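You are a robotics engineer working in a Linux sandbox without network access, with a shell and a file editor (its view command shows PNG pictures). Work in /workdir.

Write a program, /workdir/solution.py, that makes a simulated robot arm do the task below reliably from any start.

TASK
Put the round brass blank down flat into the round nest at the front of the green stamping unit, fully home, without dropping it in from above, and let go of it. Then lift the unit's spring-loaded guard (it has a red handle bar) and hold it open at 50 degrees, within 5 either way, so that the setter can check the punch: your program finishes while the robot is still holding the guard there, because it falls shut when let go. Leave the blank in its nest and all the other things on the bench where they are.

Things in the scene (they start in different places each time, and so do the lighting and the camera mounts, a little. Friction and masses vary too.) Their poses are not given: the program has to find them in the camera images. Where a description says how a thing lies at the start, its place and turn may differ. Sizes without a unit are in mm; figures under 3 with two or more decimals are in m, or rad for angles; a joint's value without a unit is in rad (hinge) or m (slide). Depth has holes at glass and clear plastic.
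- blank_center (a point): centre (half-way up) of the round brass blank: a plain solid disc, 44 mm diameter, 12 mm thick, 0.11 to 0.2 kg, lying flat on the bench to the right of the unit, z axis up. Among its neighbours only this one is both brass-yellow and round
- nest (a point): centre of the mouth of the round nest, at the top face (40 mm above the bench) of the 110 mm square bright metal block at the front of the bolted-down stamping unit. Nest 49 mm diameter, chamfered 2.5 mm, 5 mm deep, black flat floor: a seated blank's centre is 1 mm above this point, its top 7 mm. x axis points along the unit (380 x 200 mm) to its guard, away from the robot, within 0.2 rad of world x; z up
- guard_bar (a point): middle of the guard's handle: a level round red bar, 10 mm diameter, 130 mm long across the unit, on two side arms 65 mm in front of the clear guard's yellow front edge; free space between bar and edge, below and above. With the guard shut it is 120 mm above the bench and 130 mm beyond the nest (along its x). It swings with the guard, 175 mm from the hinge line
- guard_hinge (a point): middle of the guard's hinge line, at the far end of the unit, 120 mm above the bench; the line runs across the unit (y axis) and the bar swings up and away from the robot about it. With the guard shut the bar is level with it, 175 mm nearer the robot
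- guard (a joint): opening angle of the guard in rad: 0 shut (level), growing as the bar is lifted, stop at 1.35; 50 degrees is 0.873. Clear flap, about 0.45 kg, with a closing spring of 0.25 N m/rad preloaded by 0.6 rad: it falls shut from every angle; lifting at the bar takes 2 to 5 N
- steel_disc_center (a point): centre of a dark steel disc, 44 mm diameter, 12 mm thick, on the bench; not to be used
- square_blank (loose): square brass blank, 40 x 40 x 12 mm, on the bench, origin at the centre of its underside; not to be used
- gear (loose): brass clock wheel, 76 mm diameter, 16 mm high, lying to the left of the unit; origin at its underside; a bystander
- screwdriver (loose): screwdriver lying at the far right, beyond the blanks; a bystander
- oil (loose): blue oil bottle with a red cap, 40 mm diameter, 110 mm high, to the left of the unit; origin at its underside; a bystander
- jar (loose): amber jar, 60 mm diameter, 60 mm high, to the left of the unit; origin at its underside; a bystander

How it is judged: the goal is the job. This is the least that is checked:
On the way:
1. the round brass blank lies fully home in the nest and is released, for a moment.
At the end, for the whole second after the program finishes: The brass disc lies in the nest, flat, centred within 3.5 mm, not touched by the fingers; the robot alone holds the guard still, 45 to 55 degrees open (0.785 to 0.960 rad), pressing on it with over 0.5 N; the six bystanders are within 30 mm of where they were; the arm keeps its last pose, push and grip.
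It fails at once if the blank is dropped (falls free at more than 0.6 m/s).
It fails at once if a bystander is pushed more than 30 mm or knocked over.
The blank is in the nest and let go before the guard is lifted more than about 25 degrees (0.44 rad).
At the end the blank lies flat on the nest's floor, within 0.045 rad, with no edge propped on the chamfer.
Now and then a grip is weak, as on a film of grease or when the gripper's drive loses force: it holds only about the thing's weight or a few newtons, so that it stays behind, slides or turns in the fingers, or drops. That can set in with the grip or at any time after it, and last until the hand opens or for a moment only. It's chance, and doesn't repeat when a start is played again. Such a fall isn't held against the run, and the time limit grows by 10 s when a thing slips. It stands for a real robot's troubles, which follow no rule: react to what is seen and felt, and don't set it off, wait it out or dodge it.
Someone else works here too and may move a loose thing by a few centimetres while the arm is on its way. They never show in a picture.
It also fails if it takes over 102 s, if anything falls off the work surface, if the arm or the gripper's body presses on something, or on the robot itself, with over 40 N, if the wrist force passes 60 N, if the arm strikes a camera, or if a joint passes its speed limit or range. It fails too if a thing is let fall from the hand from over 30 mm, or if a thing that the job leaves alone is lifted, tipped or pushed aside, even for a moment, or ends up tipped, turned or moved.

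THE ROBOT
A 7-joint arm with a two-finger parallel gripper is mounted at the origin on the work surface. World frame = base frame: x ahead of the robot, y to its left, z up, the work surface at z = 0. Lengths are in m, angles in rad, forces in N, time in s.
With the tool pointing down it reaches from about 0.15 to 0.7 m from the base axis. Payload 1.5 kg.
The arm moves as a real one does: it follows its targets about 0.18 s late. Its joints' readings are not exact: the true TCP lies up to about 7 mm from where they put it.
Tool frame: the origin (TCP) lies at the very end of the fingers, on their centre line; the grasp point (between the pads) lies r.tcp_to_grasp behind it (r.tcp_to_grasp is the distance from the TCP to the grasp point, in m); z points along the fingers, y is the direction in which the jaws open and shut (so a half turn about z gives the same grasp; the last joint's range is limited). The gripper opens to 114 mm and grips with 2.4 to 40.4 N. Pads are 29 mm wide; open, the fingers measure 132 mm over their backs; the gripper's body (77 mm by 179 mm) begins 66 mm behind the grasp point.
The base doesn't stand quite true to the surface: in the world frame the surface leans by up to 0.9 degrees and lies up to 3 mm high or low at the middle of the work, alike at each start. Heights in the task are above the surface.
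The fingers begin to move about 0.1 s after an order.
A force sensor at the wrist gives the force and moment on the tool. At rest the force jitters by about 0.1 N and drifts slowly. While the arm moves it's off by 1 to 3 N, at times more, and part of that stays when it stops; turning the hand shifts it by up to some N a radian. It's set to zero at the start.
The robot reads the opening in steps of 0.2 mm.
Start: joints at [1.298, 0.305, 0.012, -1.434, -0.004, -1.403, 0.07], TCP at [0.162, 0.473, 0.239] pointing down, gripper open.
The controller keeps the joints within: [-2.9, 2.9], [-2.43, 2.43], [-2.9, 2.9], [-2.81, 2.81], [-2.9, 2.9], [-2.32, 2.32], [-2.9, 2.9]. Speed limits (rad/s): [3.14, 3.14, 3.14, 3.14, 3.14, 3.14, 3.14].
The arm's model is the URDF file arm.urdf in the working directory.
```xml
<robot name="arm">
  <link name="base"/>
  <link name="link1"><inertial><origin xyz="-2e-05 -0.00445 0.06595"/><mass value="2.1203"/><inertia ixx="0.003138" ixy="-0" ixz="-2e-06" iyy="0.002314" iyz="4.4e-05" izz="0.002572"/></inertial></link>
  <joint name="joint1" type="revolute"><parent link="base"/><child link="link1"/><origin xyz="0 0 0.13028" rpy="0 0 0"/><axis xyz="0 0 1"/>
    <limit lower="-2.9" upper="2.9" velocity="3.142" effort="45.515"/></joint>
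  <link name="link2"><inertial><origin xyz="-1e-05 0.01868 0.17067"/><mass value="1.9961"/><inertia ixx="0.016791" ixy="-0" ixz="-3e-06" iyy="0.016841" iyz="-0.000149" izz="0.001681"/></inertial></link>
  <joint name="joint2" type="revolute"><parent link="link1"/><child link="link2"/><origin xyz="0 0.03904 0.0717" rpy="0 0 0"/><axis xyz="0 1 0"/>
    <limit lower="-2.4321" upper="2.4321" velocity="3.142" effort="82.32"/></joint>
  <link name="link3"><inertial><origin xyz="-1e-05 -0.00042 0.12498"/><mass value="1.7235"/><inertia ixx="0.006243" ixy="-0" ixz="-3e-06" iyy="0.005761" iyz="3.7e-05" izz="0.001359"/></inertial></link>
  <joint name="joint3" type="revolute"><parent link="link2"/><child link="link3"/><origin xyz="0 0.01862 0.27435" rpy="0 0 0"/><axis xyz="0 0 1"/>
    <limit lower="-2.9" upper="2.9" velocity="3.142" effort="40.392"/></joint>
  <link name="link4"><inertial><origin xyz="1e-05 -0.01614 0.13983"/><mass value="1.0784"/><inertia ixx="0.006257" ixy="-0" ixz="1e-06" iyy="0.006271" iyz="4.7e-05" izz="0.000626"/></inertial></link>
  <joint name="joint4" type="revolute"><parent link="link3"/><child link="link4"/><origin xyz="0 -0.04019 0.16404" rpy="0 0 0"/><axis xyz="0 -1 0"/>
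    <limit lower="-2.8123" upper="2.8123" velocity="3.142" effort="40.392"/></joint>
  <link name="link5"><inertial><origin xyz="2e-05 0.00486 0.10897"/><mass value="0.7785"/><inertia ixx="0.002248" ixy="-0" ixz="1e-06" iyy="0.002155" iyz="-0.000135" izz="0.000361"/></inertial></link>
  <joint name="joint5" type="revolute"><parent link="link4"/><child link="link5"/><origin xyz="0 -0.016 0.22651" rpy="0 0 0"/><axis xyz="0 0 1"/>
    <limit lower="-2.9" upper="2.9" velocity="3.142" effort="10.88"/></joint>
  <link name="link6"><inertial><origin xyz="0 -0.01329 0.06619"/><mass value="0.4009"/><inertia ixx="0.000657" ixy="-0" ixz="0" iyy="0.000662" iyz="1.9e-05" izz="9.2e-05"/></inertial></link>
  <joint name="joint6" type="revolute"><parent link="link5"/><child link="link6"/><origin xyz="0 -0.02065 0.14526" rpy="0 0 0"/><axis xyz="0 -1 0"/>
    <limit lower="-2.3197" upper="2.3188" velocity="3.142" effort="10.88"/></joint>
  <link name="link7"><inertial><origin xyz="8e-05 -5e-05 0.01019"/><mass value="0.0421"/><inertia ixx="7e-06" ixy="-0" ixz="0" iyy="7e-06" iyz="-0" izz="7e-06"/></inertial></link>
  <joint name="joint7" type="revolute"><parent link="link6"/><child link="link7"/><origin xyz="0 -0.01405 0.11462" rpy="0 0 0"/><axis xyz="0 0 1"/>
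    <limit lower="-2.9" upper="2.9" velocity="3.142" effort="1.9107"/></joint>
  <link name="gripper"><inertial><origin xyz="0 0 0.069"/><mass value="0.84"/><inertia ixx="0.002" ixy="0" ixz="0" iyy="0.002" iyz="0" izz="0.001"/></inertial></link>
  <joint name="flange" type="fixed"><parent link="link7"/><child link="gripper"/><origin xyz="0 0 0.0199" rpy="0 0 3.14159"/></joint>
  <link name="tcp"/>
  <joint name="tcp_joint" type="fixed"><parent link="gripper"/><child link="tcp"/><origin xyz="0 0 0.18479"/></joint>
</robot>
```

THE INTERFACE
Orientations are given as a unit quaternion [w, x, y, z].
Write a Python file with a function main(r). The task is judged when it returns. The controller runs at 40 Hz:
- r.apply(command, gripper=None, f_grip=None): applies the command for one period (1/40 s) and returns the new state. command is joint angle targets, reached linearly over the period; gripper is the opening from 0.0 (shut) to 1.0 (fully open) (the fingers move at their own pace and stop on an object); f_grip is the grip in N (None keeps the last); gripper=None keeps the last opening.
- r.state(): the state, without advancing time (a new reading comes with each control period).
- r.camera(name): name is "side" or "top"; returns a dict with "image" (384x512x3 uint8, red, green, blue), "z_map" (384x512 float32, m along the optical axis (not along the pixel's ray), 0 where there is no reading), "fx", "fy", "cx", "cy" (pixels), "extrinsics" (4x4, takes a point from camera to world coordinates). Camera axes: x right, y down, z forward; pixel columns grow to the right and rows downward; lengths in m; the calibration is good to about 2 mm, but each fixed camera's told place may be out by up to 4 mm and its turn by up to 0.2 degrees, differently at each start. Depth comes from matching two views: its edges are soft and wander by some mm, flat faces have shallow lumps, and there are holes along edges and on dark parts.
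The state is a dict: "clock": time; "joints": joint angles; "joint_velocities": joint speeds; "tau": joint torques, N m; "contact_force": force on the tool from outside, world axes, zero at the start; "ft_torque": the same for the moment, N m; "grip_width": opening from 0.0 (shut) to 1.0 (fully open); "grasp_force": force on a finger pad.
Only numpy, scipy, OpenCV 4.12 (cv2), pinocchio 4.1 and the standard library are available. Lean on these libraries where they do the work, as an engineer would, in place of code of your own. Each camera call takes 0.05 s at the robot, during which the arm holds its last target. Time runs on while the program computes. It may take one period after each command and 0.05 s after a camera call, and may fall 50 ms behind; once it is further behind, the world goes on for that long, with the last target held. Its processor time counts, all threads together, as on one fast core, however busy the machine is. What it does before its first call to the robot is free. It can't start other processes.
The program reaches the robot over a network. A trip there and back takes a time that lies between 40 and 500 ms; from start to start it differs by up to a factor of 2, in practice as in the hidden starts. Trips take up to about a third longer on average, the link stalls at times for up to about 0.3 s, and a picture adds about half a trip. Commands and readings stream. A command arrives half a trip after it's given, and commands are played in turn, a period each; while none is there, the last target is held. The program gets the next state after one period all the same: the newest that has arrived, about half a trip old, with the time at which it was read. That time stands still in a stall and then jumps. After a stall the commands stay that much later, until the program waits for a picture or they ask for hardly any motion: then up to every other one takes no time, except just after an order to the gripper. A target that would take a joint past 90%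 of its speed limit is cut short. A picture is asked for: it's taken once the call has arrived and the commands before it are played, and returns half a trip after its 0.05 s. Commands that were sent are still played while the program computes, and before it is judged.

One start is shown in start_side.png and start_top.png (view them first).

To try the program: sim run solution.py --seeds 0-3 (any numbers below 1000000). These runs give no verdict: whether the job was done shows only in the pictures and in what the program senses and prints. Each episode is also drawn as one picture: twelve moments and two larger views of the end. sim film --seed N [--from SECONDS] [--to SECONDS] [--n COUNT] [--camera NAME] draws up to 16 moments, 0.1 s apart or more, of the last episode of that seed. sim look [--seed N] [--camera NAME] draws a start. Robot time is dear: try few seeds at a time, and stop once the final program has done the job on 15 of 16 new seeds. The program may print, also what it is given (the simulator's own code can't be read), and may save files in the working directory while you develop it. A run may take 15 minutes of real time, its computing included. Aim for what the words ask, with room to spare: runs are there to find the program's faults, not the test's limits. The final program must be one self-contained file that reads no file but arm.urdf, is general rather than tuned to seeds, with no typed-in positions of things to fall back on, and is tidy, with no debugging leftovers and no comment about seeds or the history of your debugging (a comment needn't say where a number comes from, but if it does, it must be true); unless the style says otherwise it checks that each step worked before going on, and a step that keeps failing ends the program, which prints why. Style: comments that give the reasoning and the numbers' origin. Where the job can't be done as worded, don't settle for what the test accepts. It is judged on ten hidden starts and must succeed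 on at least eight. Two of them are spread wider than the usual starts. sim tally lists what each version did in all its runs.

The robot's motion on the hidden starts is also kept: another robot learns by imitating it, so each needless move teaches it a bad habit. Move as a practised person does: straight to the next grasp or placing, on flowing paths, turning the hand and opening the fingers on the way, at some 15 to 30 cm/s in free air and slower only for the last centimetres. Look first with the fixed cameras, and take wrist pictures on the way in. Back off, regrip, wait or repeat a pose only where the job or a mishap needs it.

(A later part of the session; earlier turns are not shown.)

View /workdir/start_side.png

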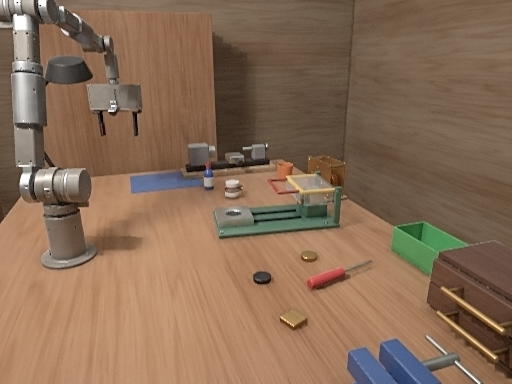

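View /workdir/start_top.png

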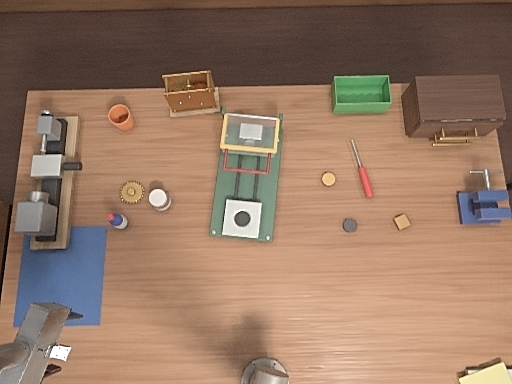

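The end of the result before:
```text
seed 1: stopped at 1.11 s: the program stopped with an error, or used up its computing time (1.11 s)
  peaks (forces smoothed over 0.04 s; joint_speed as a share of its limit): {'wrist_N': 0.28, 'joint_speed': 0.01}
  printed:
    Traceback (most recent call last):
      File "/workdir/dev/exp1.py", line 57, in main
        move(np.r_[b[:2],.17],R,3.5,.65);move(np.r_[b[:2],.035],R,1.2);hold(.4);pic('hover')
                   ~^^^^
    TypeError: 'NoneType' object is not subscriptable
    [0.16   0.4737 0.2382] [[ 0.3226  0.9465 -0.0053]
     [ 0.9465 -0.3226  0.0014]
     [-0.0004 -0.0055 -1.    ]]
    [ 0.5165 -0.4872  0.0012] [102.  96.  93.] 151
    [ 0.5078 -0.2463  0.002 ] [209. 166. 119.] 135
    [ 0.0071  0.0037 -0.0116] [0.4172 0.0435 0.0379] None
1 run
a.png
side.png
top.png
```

```bash
cd /workdir; sed -i 's/col\[2\]<.7\*col/col[2]<.85*col/' dev/exp1.py; sim run dev/exp1.py --seeds 1; ls pics
```

```text
seed 1: ran (27.32 s, 0.12 s of it while the program computed)
  peaks (forces smoothed over 0.04 s; joint_speed as a share of its limit): {'wrist_N': 14.72, 'joint_speed': 0.49}
  printed:
    [0.16   0.4737 0.2382] [[ 0.3226  0.9465 -0.0053]
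     [ 0.9465 -0.3226  0.0014]
     [-0.0004 -0.0055 -1.    ]]
    [ 0.5165 -0.4872  0.0012] [102.  96.  93.] 151
    [ 0.5078 -0.2463  0.002 ] [209. 166. 119.] 135
    [ 0.0071  0.0037 -0.0116] [0.4172 0.0435 0.0379] [ 0.5078 -0.2463  0.002 ]
    touch [ 0.5078 -0.2464  0.0001] [ 0.5078 -0.2463 -0.0041]
    {'clock': 14.9333, 'joints': array([-0.1456,  0.7559, -0.4032, -1.4843,  0.3326, -0.9698, -2.2103]), 'joint_velocities': array([ 0.0024, -0.0026, -0.0021,  0.0003, -0.0005, -0.0015, -0.0006]), 'tau': array([  1.0167, -27.1347,  -5.1946,   8.6738,  -0.6298,  -0.2803,   0.057 ]), 'contact_force': array([ 0.1946,  0.6068, -0.4078]), 'ft_torque': array([0.0189, 0.0082, 0.009 ]), 'grasp_force': 19.99953132122755, 'grip_width': 0.3764705882352941}
    {'clock': 17.2833, 'joints': array([-0.1306,  0.6749, -0.4319, -1.4176,  0.2961, -1.1132, -2.1808]), 'joint_velocities': array([ 0.0009, -0.0094, -0.0015,  0.0111, -0.007 , -0.0341,  0.006 ]), 'tau': array([  0.9584, -26.6636,  -5.095 ,   9.6905,  -0.7255,  -0.2677,   0.0537]), 'contact_force': array([ 0.5619,  0.2337, -1.6571]), 'ft_torque': array([0.0175, 0.0147, 0.0042]), 'grasp_force': 19.99720126390457, 'grip_width': 0.3764705882352941}
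    touch [0.4172 0.0435 0.0455] [0.4172 0.0435 0.0418] 0.03890691412841233
    {'clock': 24.6667, 'joints': array([ 0.5647,  0.4567, -0.4896, -1.893 ,  0.2736, -0.8599, -1.64  ]), 'joint_velocities': array([-0.0004,  0.0019,  0.0024,  0.0011, -0.004 , -0.0008, -0.0007]), 'tau': array([-1.1589, -6.4362, -0.2412,  2.2378,  0.3458,  1.1876, -0.1166]), 'contact_force': array([-1.2826,  1.1537, 14.7534]), 'ft_torque': array([-0.0082,  0.7004, -0.0447]), 'grasp_force': 20.000313632190228, 'grip_width': 0.3764705882352941}
seed 1 drawn, picture: /workdir/pics/film_6_1.png
1 run
a.png
film_6_1.png
side.png
top.png
```

```bash
cd /workdir; cat > dev/v2.py <<'E'
import numpy as np,pickle,cv2,sys
sys.path.insert(0,'dev');from exp1 import *
log,pics=pickle.load(open('data/exp1.pkl','rb'))
rows=[]
for n in['hover','grip','nest']:
    row=[]
    for cam in('top','side'):
        c=pics[n][cam];p,R=fk(pics[n]['s']['joints']);T=np.linalg.inv(c['extrinsics']);x=T[:3,:3]@(p+[0,0,.06])+T[:3,3]
        u=int(c['fx']*x[0]/x[2]+c['cx']);v=int(c['fy']*x[1]/x[2]+c['cy'])
        sl=np.s_[v-60:v+60,u-55:u+55];P=cloud(c)
        val=(P[...,2]+.02)/.3 if cam=='top' else (P[...,1]-p[1]+.07)/.14
        h=cv2.applyColorMap(np.clip(val*255,0,255).astype('u1'),cv2.COLORMAP_TURBO);h[c['z_map']==0]=0
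        row+=[cv2.resize(a,None,fx=4.5,fy=4.5,interpolation=cv2.INTER_NEAREST) for a in(c['image'][sl][...,::-1],h[sl])]
    rows.append(np.hstack(row))
cv2.imwrite('pics/a.png',np.vstack(rows))
for i,(p,q,s) in enumerate(log):
    if i%4==0 and i>170: print(i,round(s['clock'],3),p*1e3,(fk(s['joints'])[0]-p)*1e3,s['contact_force'].round(2),s['ft_torque'].round(3),round(s['grip_width']*114,1),round(s['grasp_force'],1))
E
python3 dev/v2.py; python3 -c "import matplotlib"
```

View /workdir/pics/a.png

View /workdir/pics/film_6_1.png

```text
172 5.317 [ 507.8364 -246.3414   59.3008] [ 2.6531 -0.2389 96.8865] [-0.21  0.02  1.03] [-0.02  -0.024 -0.017] 74.0 0.0
176 5.425 [ 507.8364 -246.3414   46.1744] [ 1.5106  0.804  94.1822] [ 0.16  0.06 -1.02] [ 0.009  0.003 -0.004] 74.0 0.0
180 5.533 [ 507.8364 -246.3414   38.3245] [ 1.632   1.2206 82.5068] [0.93 0.34 0.91] [0.006 0.015 0.004] 74.0 0.0
184 5.625 [ 507.8364 -246.3414   35.2995] [ 1.8036  1.5994 67.2563] [-0.41  1.35  0.12] [ 0.012  0.029 -0.019] 74.0 0.0
188 5.717 [ 507.8364 -246.3414   35.    ] [ 1.9146  2.044  49.3393] [-0.76  0.59 -1.7 ] [0.008 0.025 0.005] 74.0 0.0
192 5.833 [ 507.8364 -246.3414   35.    ] [ 1.833   2.4144 28.7371] [ 0.58  0.44 -0.16] [0.012 0.015 0.004] 74.0 0.0
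196 5.9 [ 507.8364 -246.3414   35.    ] [ 1.6384  2.3694 19.2486] [-0.5   1.04 -0.69] [0.009 0.02  0.002] 74.0 0.0
200 6.017 [ 507.8364 -246.3414   35.    ] [1.09   1.8325 7.7194] [ 0.17  1.14 -0.36] [ 0.014 -0.001 -0.006] 74.0 0.0
204 7.258 [ 507.8364 -246.3414   34.9844] [-0.0253 -0.0527  0.017 ] [0.31 0.56 0.06] [0.008 0.02  0.004] 74.0 0.0
208 7.3 [ 507.8364 -246.3414   33.516 ] [-0.0318 -0.0704  1.4831] [ 0.29  0.54 -0.04] [ 0.002  0.03  -0.005] 74.0 0.0
212 7.45 [ 507.8364 -246.3414   28.6702] [-0.0385 -0.0588  6.3221] [0.4  0.54 0.06] [0.004 0.018 0.002] 74.0 0.0
216 7.533 [ 507.8364 -246.3414   21.7114] [-0.0326 -0.0707 13.2924] [ 0.3   0.57 -0.09] [0.008 0.013 0.005] 74.0 0.0
220 7.642 [ 507.8364 -246.3414   15.5013] [-0.034  -0.0666 19.4983] [0.28 0.5  0.08] [-0.006  0.019 -0.012] 74.0 0.0
224 7.742 [ 507.8364 -246.3414   12.3692] [ 0.0526 -0.164  22.5702] [0.29 0.33 0.7 ] [ 0.005  0.009 -0.003] 74.0 0.0
228 7.858 [ 507.8364 -246.3414   12.    ] [ 0.2149 -0.0434 21.3611] [-0.03  0.71  0.12] [ 0.015  0.011 -0.027] 74.0 0.0
232 7.925 [ 507.8364 -246.3414   12.    ] [ 0.3126  0.1093 18.9973] [ 0.09 -0.05  0.86] [-0.003  0.013  0.005] 74.0 0.0
236 8.05 [ 507.8364 -246.3414   12.    ] [ 0.1436  0.1836 11.9724] [-0.43  1.32 -0.61] [ 0.006  0.001 -0.006] 74.0 0.0
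240 8.142 [ 507.8364 -246.3414   12.    ] [-0.0486  0.2459  6.5045] [0.43 0.53 0.32] [ 0.006  0.014 -0.016] 74.0 0.0
244 8.242 [ 507.8364 -246.3414   12.    ] [-0.1921  0.2209  2.4122] [ 0.01  0.83 -0.52] [ 0.012  0.021 -0.007] 74.0 0.0
248 8.35 [ 507.8364 -246.3414   12.    ] [-0.1112  0.058   0.6977] [ 0.13  0.42 -0.01] [ 0.006  0.025 -0.006] 74.0 0.0
252 8.458 [ 507.8364 -246.3414   11.85  ] [ 0.0078 -0.0396  0.4224] [0.27 0.43 0.01] [0.007 0.018 0.004] 74.0 0.0
256 8.55 [ 507.8364 -246.3414   11.25  ] [ 0.0516 -0.0582  0.9312] [0.24 0.55 0.15] [ 0.003  0.018 -0.005] 74.0 0.0
260 8.65 [ 507.8364 -246.3414   10.65  ] [ 0.0561 -0.044   1.48  ] [0.2  0.48 0.06] [-0.002  0.038 -0.008] 74.0 0.0
264 8.758 [ 507.8364 -246.3414   10.05  ] [ 0.0364 -0.0277  2.029 ] [0.3  0.47 0.18] [ 0.013  0.007 -0.002] 74.0 0.0
268 8.833 [ 507.8364 -246.3414    9.45  ] [ 0.0309 -0.0252  2.6087] [0.2  0.46 0.21] [0.005 0.013 0.004] 74.0 0.0
272 8.933 [ 507.8364 -246.3414    8.85  ] [ 0.0499 -0.016   3.0917] [ 0.02  0.47 -0.03] [ 0.02   0.013 -0.001] 74.0 0.0
276 9.058 [ 507.8364 -246.3414    8.25  ] [0.064  0.0851 3.1363] [ 0.5   0.32 -0.1 ] [0.002 0.009 0.006] 74.0 0.0
280 9.158 [ 507.8364 -246.3414    7.65  ] [0.0138 0.0275 3.1749] [0.28 0.39 0.28] [ 0.011  0.007 -0.013] 74.0 0.0
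284 9.258 [ 507.8364 -246.3414    7.05  ] [-0.0296 -0.0285  3.1753] [0.43 0.55 0.26] [ 0.015  0.021 -0.006] 74.0 0.0
288 9.358 [ 507.8364 -246.3414    6.45  ] [-0.0188 -0.0283  3.1833] [0.2  0.34 0.12] [ 0.002 -0.001 -0.003] 74.0 0.0
292 9.45 [ 507.8364 -246.3414    5.85  ] [-0.0041 -0.0254  3.2422] [0.16 0.63 0.07] [ 0.007 -0.003  0.003] 74.0 0.0
296 9.542 [ 507.8364 -246.3414    5.25  ] [-0.0162 -0.0219  3.2853] [0.37 0.63 0.15] [ 0.009  0.009 -0.021] 74.0 0.0
300 9.65 [ 507.8364 -246.3414    4.65  ] [ 0.0005 -0.0066  3.2446] [0.44 0.32 0.15] [ 0.015  0.004 -0.012] 74.0 0.0
304 9.758 [ 507.8364 -246.3414    4.05  ] [-0.0006 -0.0019  3.1945] [0.37 0.49 0.42] [ 0.016  0.012 -0.008] 74.0 0.0
308 9.85 [ 507.8364 -246.3414    3.45  ] [-0.0023 -0.0034  3.2501] [0.21 0.41 0.35] [-0.003  0.014 -0.007] 74.0 0.0
312 9.925 [ 507.8364 -246.3414    2.85  ] [ 0.002  -0.0029  3.3991] [0.09 0.52 0.02] [ 0.013  0.007 -0.006] 74.0 0.0
316 9.992 [ 507.8364 -246.3414    2.25  ] [0.0081 0.0032 3.6016] [ 0.15  0.47 -0.18] [ 0.019  0.021 -0.003] 74.0 0.0
320 10.15 [ 507.8364 -246.3414    1.65  ] [-0.004  -0.0021  3.2465] [0.4  0.37 0.45] [-0.     0.004  0.011] 74.0 0.0
324 10.258 [ 507.8364 -246.3414    1.05  ] [-0.0008 -0.0017  3.1948] [0.61 0.35 0.33] [0.007 0.011 0.014] 74.0 0.0
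328 10.35 [ 507.8364 -246.3414    0.45  ] [-0.0006  0.0006  3.2482] [0.47 0.26 0.23] [ 0.012  0.015 -0.013] 74.0 0.0
332 10.458 [ 507.8364 -246.3414   -0.15  ] [-0.0052 -0.0042  3.1968] [0.46 0.48 0.28] [ 0.013 -0.     0.006] 74.0 0.0
336 10.55 [ 507.8364 -246.3414   -0.75  ] [0.002  0.002  3.2491] [ 0.44  0.31 -0.03] [-0.001  0.014 -0.003] 74.0 0.0
340 10.633 [ 507.8364 -246.3414   -1.35  ] [-0.0016 -0.0047  3.3473] [ 0.57  0.43 -0.22] [-0.002  0.004 -0.007] 74.0 0.0
344 10.708 [ 507.8364 -246.3414   -1.95  ] [-0.005  -0.0064  3.4939] [0.41 0.37 0.3 ] [ 0.004  0.004 -0.017] 74.0 0.0
348 10.825 [ 507.8364 -246.3414   -2.55  ] [-0.0046  0.006   3.3965] [0.18 0.78 0.19] [-0.001  0.017 -0.022] 74.0 0.0
352 10.942 [ 507.8364 -246.3414   -3.15  ] [0.0066 0.0015 3.2976] [0.52 0.75 0.42] [-0.012  0.011  0.001] 74.0 0.0
356 11.017 [ 507.8364 -246.3414   -3.75  ] [ 0.0005 -0.0185  3.842 ] [0.2  0.68 2.  ] [ 0.044 -0.026  0.013] 74.0 0.9
360 11.117 [ 507.8364 -246.3414   -4.05  ] [-0.0054 -0.014   4.111 ] [0.17 0.92 3.85] [ 0.06  -0.079 -0.001] 74.0 1.9
364 11.258 [ 507.8364 -246.3414   -4.05  ] [-0.0033 -0.0359  4.0559] [-0.94  1.65  7.33] [0.175 0.014 0.033] 74.0 3.6
368 11.358 [ 507.8364 -246.3414   -4.05  ] [-0.0027 -0.047   4.0204] [-1.46  2.02  9.18] [0.24  0.03  0.033] 74.0 4.5
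372 11.45 [ 507.8364 -246.3414   -4.05  ] [-0.0052 -0.0689  3.9949] [-1.97  2.24 10.59] [0.321 0.079 0.046] 74.0 5.3
376 11.533 [ 507.8364 -246.3414   -4.05  ] [-0.0033 -0.0758  3.9721] [-2.41  2.46 12.02] [0.387 0.1   0.049] 74.0 6.0
380 11.65 [ 507.8364 -246.3414   -4.05  ] [-0.0041 -0.0904  3.9514] [-2.76  2.78 12.78] [0.423 0.132 0.065] 74.0 6.4
384 11.742 [ 507.8364 -246.3414   -4.05  ] [ 0.0014 -0.0987  3.9543] [-2.8   2.83 13.06] [0.423 0.13  0.067] 74.0 6.5
388 11.842 [ 507.8364 -246.3414   -4.05  ] [ 0.0051 -0.0871  3.9458] [-2.96  2.75 13.18] [0.442 0.152 0.06 ] 74.0 6.5
392 12.975 [ 507.8361 -246.3402   -3.8794] [ 0.0056 -0.0943  3.776 ] [-2.88  2.79 13.13] [0.437 0.156 0.072] 74.0 6.6
396 13.033 [ 507.8311 -246.3215   -1.1255] [ 0.0073 -0.1202  1.0232] [-2.91  2.92 13.21] [0.436 0.135 0.059] 74.0 6.6
400 13.15 [ 507.8224 -246.2889    3.652 ] [ 0.0139 -0.1493 -3.7534] [-3.03  2.83 13.18] [0.438 0.164 0.086] 74.0 6.6
404 13.233 [ 507.8173 -246.2702    6.4059] [ 0.0219 -0.1705 -6.5041] [-2.96  2.84 13.23] [0.439 0.147 0.071] 74.0 6.6
408 13.392 [ 507.817  -246.269     6.5765] [ 0.0253 -0.1664 -6.6775] [-2.95  2.9  13.16] [0.444 0.155 0.083] 74.0 6.6
412 13.492 [ 507.817  -246.269     6.5765] [ 0.0234 -0.1589 -6.6747] [-2.8   2.65 12.95] [0.386 0.1   0.065] 74.0 6.5
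416 13.6 [ 507.817  -246.269     6.5765] [ 0.0006 -0.0994 -6.6199] [-0.29  1.15  9.27] [ 0.105 -0.225  0.007] 74.0 4.6
420 13.692 [ 507.817  -246.269     6.5765] [-0.0072 -0.073  -6.5316] [1.17 0.59 3.33] [ 0.037 -0.271 -0.001] 74.0 1.7
424 13.8 [ 507.817  -246.269     6.5765] [-1.7733  0.583  -6.2099] [ 0.95 -0.46  0.25] [-0.013 -0.092 -0.015] 74.2 0.3
428 13.875 [ 507.817  -246.269     6.5765] [-2.9651  1.2164 -5.7371] [ 0.52  0.43 -0.06] [ 0.012  0.02  -0.004] 74.2 0.0
432 13.958 [ 507.817  -246.269     6.5765] [-2.5208  1.108  -4.5095] [0.1  1.03 0.12] [ 0.001 -0.012 -0.018] 74.2 0.0
436 14.083 [ 507.817  -246.269     6.5765] [-1.0973  0.433  -2.3451] [0.76 0.43 0.11] [-0.     0.014  0.006] 74.0 0.0
440 14.175 [ 507.817  -246.269     6.5765] [-0.619   0.2853 -1.3167] [0.68 0.57 0.62] [-0.01   0.017  0.007] 74.0 0.0
444 14.25 [ 507.817  -246.269     6.5765] [-0.3516  0.2348 -0.7891] [0.38 0.33 0.5 ] [-0.023  0.007 -0.002] 68.8 0.0
448 14.4 [ 507.817  -246.269     6.5765] [-0.0695  0.1794 -0.244 ] [0.24 0.53 0.08] [-0.003 -0.003  0.   ] 52.8 0.0
452 14.492 [ 507.817  -246.269     6.5765] [-0.0731  0.1598 -0.1251] [ 0.25  0.62 -0.27] [-0.005  0.024 -0.012] 42.9 20.3
456 14.575 [ 507.817  -246.269     6.5765] [-0.0701  0.1574 -0.1262] [ 0.14  0.51 -0.24] [-0.005  0.013 -0.017] 42.9 20.0
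460 14.692 [ 507.817  -246.269     6.5765] [-0.0693  0.1553 -0.1246] [ 0.15  0.35 -0.33] [-0.018  0.033 -0.005] 42.9 20.0
464 14.767 [ 507.817  -246.269     6.5765] [-0.0693  0.1611 -0.1192] [ 0.21  0.48 -0.22] [ 0.005  0.027 -0.006] 42.9 20.0
468 14.892 [ 507.817  -246.269     6.5765] [-0.0695  0.1512 -0.1169] [ 0.31  0.51 -0.49] [-0.007  0.01   0.007] 42.9 20.0
472 16.025 [ 507.817  -246.269     6.7318] [-0.0149  0.1743 -0.2551] [ 0.14  0.44 -1.29] [ 0.009  0.023 -0.   ] 42.9 20.0
476 16.117 [ 507.817  -246.269     9.9903] [-0.0156  0.179  -3.5124] [ 0.12  0.42 -1.4 ] [ 0.02   0.02  -0.018] 42.9 20.0
480 16.2 [ 507.817  -246.269    19.1769] [ -0.0151   0.1884 -12.703 ] [ 0.04  0.41 -1.37] [ 0.008  0.031 -0.014] 42.9 20.0
484 16.333 [ 507.817  -246.269    33.4584] [ -0.0208   0.1904 -26.992 ] [ 0.18  0.44 -1.3 ] [ 0.001  0.028 -0.023] 42.9 20.0
488 16.392 [ 507.817  -246.269    49.6946] [ -0.0152   0.1741 -43.2174] [ 0.1   0.46 -1.36] [ 0.018  0.017 -0.018] 42.9 20.0
492 16.525 [ 507.817  -246.269    63.9761] [ -0.2359   0.4917 -56.8484] [-0.1   0.35 -2.57] [0.026 0.028 0.003] 42.9 20.0
496 16.633 [ 507.817  -246.269    73.1627] [ -0.4064   0.5384 -61.0289] [ 0.42  0.56 -2.37] [ 0.012  0.006 -0.004] 42.9 20.0
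500 16.733 [ 507.817  -246.269    76.4212] [ -0.2418   0.3265 -54.2617] [ 0.58  1.61 -2.34] [ 0.005  0.013 -0.022] 42.9 20.0
504 16.825 [ 507.817  -246.269    76.5765] [  0.0879   0.0429 -41.6375] [ 0.51  1.47 -3.05] [0.02  0.009 0.001] 42.9 20.0
508 16.892 [ 507.817  -246.269    76.5765] [  0.3479  -0.1626 -31.5003] [ 1.22  0.42 -1.25] [ 0.018  0.018 -0.013] 42.9 20.0
512 16.967 [ 507.817  -246.269    76.5765] [  0.5702  -0.3017 -21.0174] [ 0.03 -0.62  0.66] [ 0.019 -0.004  0.004] 42.9 20.0
516 17.133 [ 507.817  -246.269    76.5765] [ 0.5252 -0.1648 -5.1346] [ 0.16  1.   -1.23] [0.012 0.015 0.007] 42.9 20.0
520 17.233 [ 507.817  -246.269    76.5765] [ 0.1953 -0.0429 -1.7279] [ 0.5   0.37 -1.74] [ 0.01   0.016 -0.004] 42.9 20.0
524 17.333 [ 507.7851 -246.167    76.5765] [-0.0449  0.0635 -0.8273] [ 0.24  0.21 -2.06] [ 0.007  0.019 -0.02 ] 42.9 20.0
528 17.4 [ 507.0412 -243.7887   76.5765] [ 0.6227 -2.2968 -0.6265] [ 0.43  0.26 -1.85] [0.021 0.01  0.005] 42.9 20.0
532 17.525 [ 504.6002 -235.9843   76.5765] [  3.054  -10.1674  -0.3994] [ 0.58  0.4  -1.67] [ 0.018 -0.005 -0.014] 42.9 20.0
536 17.633 [ 499.9572 -221.1398   76.5765] [  7.7462 -25.0517  -0.26  ] [ 0.38  0.44 -1.75] [ 0.02  -0.001 -0.015] 42.9 20.0
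540 17.7 [ 493.037  -199.0147   76.5765] [ 14.7008 -47.2024  -0.1883] [ 0.51  0.64 -1.85] [-0.003  0.007 -0.011] 42.9 20.0
544 17.833 [ 484.1082 -170.4677   76.5765] [ 23.7897 -75.6192   0.4109] [ 0.4   0.73 -1.88] [0.012 0.031 0.   ] 42.9 20.0
548 17.925 [ 473.697  -137.1814   76.5765] [  34.0185 -108.7194    1.5855] [ 1.57 -0.18 -1.7 ] [-0.073 -0.101 -0.01 ] 42.9 20.0
552 18.033 [ 462.5017 -101.3882   76.5765] [  41.5161 -134.8892    1.2918] [ 0.81  0.59 -1.74] [-0.06  -0.01  -0.003] 42.9 20.0
556 18.092 [451.3065 -65.595   76.5765] [  50.3052 -161.5782    0.9446] [ 2.   -0.94 -1.58] [-0.038 -0.012 -0.005] 42.9 20.0
560 18.233 [440.8953 -32.3088  76.5765] [  52.2959 -164.9176    1.0318] [ 0.15  0.34 -0.6 ] [-0.06  -0.007 -0.01 ] 42.9 20.0
564 18.333 [431.9665  -3.7617  76.5765] [  53.084  -165.0484    1.2494] [ 3.3   0.51 -1.86] [-0.018 -0.008 -0.01 ] 42.9 20.0
568 18.417 [425.0463  18.3633  76.5765] [  52.1379 -159.8892    1.411 ] [ 1.34 -1.07 -1.2 ] [-0.006  0.017 -0.008] 42.9 20.0
572 18.467 [420.4033  33.2078  76.5765] [  51.6993 -157.3581    1.4885] [ 0.51  0.37 -0.3 ] [ 0.014  0.007 -0.03 ] 42.9 20.0
576 18.625 [417.9622  41.0122  76.5765] [  37.3614 -108.5169    1.6507] [-0.51 -0.79 -1.96] [0.02  0.024 0.006] 42.9 20.0
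580 18.733 [417.2183  43.3906  76.5765] [ 25.8234 -74.6884   1.445 ] [-1.71  0.29 -0.06] [0.169 0.147 0.014] 42.9 20.0
584 18.817 [417.1864  43.4926  76.4849] [ 19.3315 -56.6083   1.6698] [ 0.11 -0.83 -1.28] [ 0.011  0.019 -0.015] 42.9 20.0
588 18.925 [417.1864  43.4926  74.7132] [ 12.1581 -32.24     3.4322] [ 0.4   1.32 -1.33] [ 0.089 -0.005 -0.024] 42.9 20.0
592 19.017 [417.1864  43.4926  70.3374] [  5.8732 -16.4825   7.7673] [-0.43  1.11 -1.07] [ 0.089  0.056 -0.008] 42.9 20.0
596 19.1 [417.1864  43.4926  64.8157] [ 2.6784 -6.9112 13.19  ] [ 0.04  1.33 -1.98] [ 0.103  0.048 -0.006] 42.9 20.0
600 19.217 [417.1864  43.4926  60.4398] [ 0.7715 -1.2433 17.1948] [ 0.38  0.62 -1.32] [0.042 0.023 0.008] 42.9 20.0
604 19.333 [417.1864  43.4926  58.6681] [ 0.2335 -0.2944 18.2384] [ 0.36  0.41 -1.49] [ 0.047  0.008 -0.016] 42.9 20.0
608 19.425 [417.1864  43.4926  58.5765] [ 0.4945 -0.7888 17.4575] [ 0.87  0.16 -1.19] [ 0.013  0.02  -0.027] 42.9 20.0
612 19.533 [417.1864  43.4926  58.5765] [ 0.9125 -1.0512 13.7435] [ 0.5  -0.39 -1.52] [-0.001  0.005 -0.002] 42.9 20.0
616 19.633 [417.1864  43.4926  58.5765] [ 0.8746 -1.0124  8.3771] [ 0.06  0.02 -1.39] [0.025 0.028 0.   ] 42.9 20.0
620 19.7 [417.1864  43.4926  58.5765] [ 0.7265 -1.0008  5.196 ] [-0.36 -0.3  -1.26] [ 0.017 -0.013 -0.004] 42.9 20.0
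624 19.817 [417.1864  43.4926  58.5765] [ 0.4403 -1.1347  1.8165] [ 0.79  0.09 -1.68] [ 0.052  0.029 -0.003] 42.9 20.0
628 20.967 [417.1864  43.4926  58.2765] [-0.0882 -0.0394  0.254 ] [ 0.42  0.32 -1.49] [ 0.019  0.01  -0.013] 42.9 20.0
632 21.033 [417.1864  43.4926  57.6765] [-0.0897 -0.0269  0.8578] [ 0.29  0.34 -1.51] [ 0.036  0.002 -0.007] 42.9 20.0
636 21.142 [417.1864  43.4926  57.0765] [-0.1007 -0.0264  1.454 ] [ 0.34  0.24 -1.5 ] [0.03  0.017 0.002] 42.9 20.0
640 21.25 [417.1864  43.4926  56.4765] [-0.1106 -0.0092  2.0456] [ 0.39  0.14 -1.6 ] [ 0.02   0.016 -0.007] 42.9 20.0
644 21.367 [417.1864  43.4926  55.8765] [-0.1247  0.2529  2.5809] [ 0.43  0.32 -1.34] [ 0.014  0.01  -0.018] 42.9 20.0
648 21.458 [417.1864  43.4926  55.2765] [-0.5079  0.3349  2.7425] [ 0.08  0.52 -1.31] [ 0.038  0.026 -0.016] 42.9 20.0
652 21.567 [417.1864  43.4926  54.6765] [-0.2882  0.4422  2.7967] [ 0.29  0.21 -1.4 ] [ 0.026 -0.001 -0.023] 42.9 20.0
656 21.642 [417.1864  43.4926  54.0765] [-0.2657  0.5551  3.0035] [ 0.58  0.52 -1.36] [-0.004  0.018 -0.002] 42.9 20.0
660 21.758 [417.1864  43.4926  53.4765] [-0.2066  0.7447  2.976 ] [ 0.34  0.49 -1.34] [ 0.02  -0.001 -0.016] 42.9 20.0
664 21.85 [417.1864  43.4926  52.8765] [-0.1382  0.6823  3.1421] [ 0.54  0.36 -1.17] [ 0.026 -0.001 -0.016] 42.9 20.0
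668 21.942 [417.1864  43.4926  52.2765] [-0.0932  0.4875  3.2577] [ 0.36  0.43 -1.55] [ 0.023  0.005 -0.011] 42.9 20.0
672 22.058 [417.1864  43.4926  51.6765] [-0.056   0.2621  3.1835] [ 0.51  0.3  -1.62] [ 0.012  0.023 -0.004] 42.9 20.0
676 22.167 [417.1864  43.4926  51.0765] [-0.0319  0.1148  3.1431] [ 0.55  0.65 -1.51] [ 0.037  0.007 -0.001] 42.9 20.0
680 22.233 [417.1864  43.4926  50.4765] [-0.0172  0.0603  3.3441] [ 0.64  0.45 -1.51] [0.018 0.002 0.003] 42.9 20.0
684 22.317 [417.1864  43.4926  49.8765] [-0.0065  0.0063  3.4463] [ 0.59  0.1  -1.45] [0.024 0.005 0.005] 42.9 20.0
688 22.458 [417.1864  43.4926  49.2765] [ 0.0039 -0.0257  3.199 ] [ 0.64  0.3  -1.46] [0.012 0.01  0.002] 42.9 20.0
692 22.5 [417.1864  43.4926  48.6765] [ 0.0011 -0.0276  3.5445] [ 0.13  0.32 -1.3 ] [ 0.011  0.003 -0.008] 42.9 20.0
696 22.658 [417.1864  43.4926  48.0765] [ 0.0002 -0.0213  3.194 ] [ 0.4   0.29 -1.21] [ 0.024  0.01  -0.009] 42.9 20.0
700 22.767 [417.1864  43.4926  47.4765] [ 0.0071 -0.0087  3.1475] [ 0.34  0.51 -1.19] [ 0.017  0.009 -0.008] 42.9 20.0
704 22.858 [417.1864  43.4926  46.8765] [-0.0002 -0.0023  3.1976] [ 0.71  0.69 -1.2 ] [0.026 0.018 0.012] 42.9 20.0
708 22.958 [417.1864  43.4926  46.2765] [ 0.0093 -0.0035  3.2018] [ 0.53  0.71 -1.12] [0.024 0.023 0.001] 42.9 20.0
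712 23.05 [417.1864  43.4926  45.6765] [0.006  0.0016 3.2517] [ 0.35  0.7  -1.62] [0.022 0.023 0.009] 42.9 20.0
716 23.158 [417.1864  43.4926  45.0765] [ 0.0074 -0.0015  3.2017] [ 0.48  0.37 -1.46] [-0.     0.013 -0.008] 42.9 20.0
720 23.258 [417.1864  43.4926  44.4765] [0.0008 0.0022 3.196 ] [ 0.44  0.63 -1.5 ] [0.019 0.033 0.005] 42.9 20.0
724 23.325 [417.1864  43.4926  43.8765] [-0.0017  0.0036  3.3978] [ 0.09  0.53 -1.35] [ 0.017  0.015 -0.006] 42.9 20.0
728 23.467 [417.1864  43.4926  43.2765] [-0.0027  0.005   3.1436] [ 0.5   0.36 -1.38] [0.026 0.008 0.003] 42.9 20.0
732 23.558 [417.1864  43.4926  42.6765] [0.001  0.0042 3.2001] [ 0.21  0.62 -1.55] [ 0.02   0.011 -0.014] 42.9 20.0
736 23.658 [417.1864  43.4926  42.0765] [ 0.0042 -0.0051  3.4416] [0.36 0.5  0.64] [ 0.035  0.057 -0.015] 42.9 20.0
740 23.75 [417.1864  43.4926  41.7765] [-0.0033  0.008   3.6697] [0.57 0.78 3.03] [ 0.046  0.067 -0.004] 42.9 20.0
744 23.867 [417.1864  43.4926  41.7765] [-0.0014  0.0323  3.5482] [0.48 0.84 6.66] [-0.005  0.144 -0.024] 42.9 20.0
748 23.933 [417.1864  43.4926  41.7765] [0.0093 0.059  3.4817] [0.18 0.67 8.34] [-0.021  0.264 -0.019] 42.9 20.0
752 24.067 [417.1864  43.4926  41.7765] [0.0343 0.0811 3.3626] [-0.52  0.75 11.54] [-0.048  0.47  -0.036] 42.9 20.0
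756 24.133 [417.1864  43.4926  41.7765] [0.0334 0.0871 3.2967] [-0.94  0.87 13.43] [-0.039  0.573 -0.034] 42.9 20.0
760 24.267 [417.1864  43.4926  41.7765] [-0.002   0.1536  3.2206] [-0.99  1.09 14.91] [-0.015  0.656 -0.042] 42.9 20.0
764 24.35 [417.1864  43.4926  41.7765] [0.0097 0.1525 3.2127] [-1.21  0.84 14.84] [-0.009  0.663 -0.057] 42.9 20.0
768 24.467 [417.1864  43.4926  41.7765] [0.0131 0.1439 3.2107] [-1.3   1.09 14.8 ] [-0.016  0.673 -0.067] 42.9 20.0
772 24.55 [417.1864  43.4926  41.7765] [0.0173 0.1429 3.2185] [-1.22  1.14 14.67] [-0.023  0.676 -0.06 ] 42.9 20.0
776 24.617 [417.1864  43.4926  41.7765] [0.0177 0.1386 3.2201] [-1.3   1.14 14.65] [-0.005  0.673 -0.043] 42.9 20.0
Traceback (most recent call last):
  File "<string>", line 1, in <module>
    import matplotlib
ModuleNotFoundError: No module named 'matplotlib'
```

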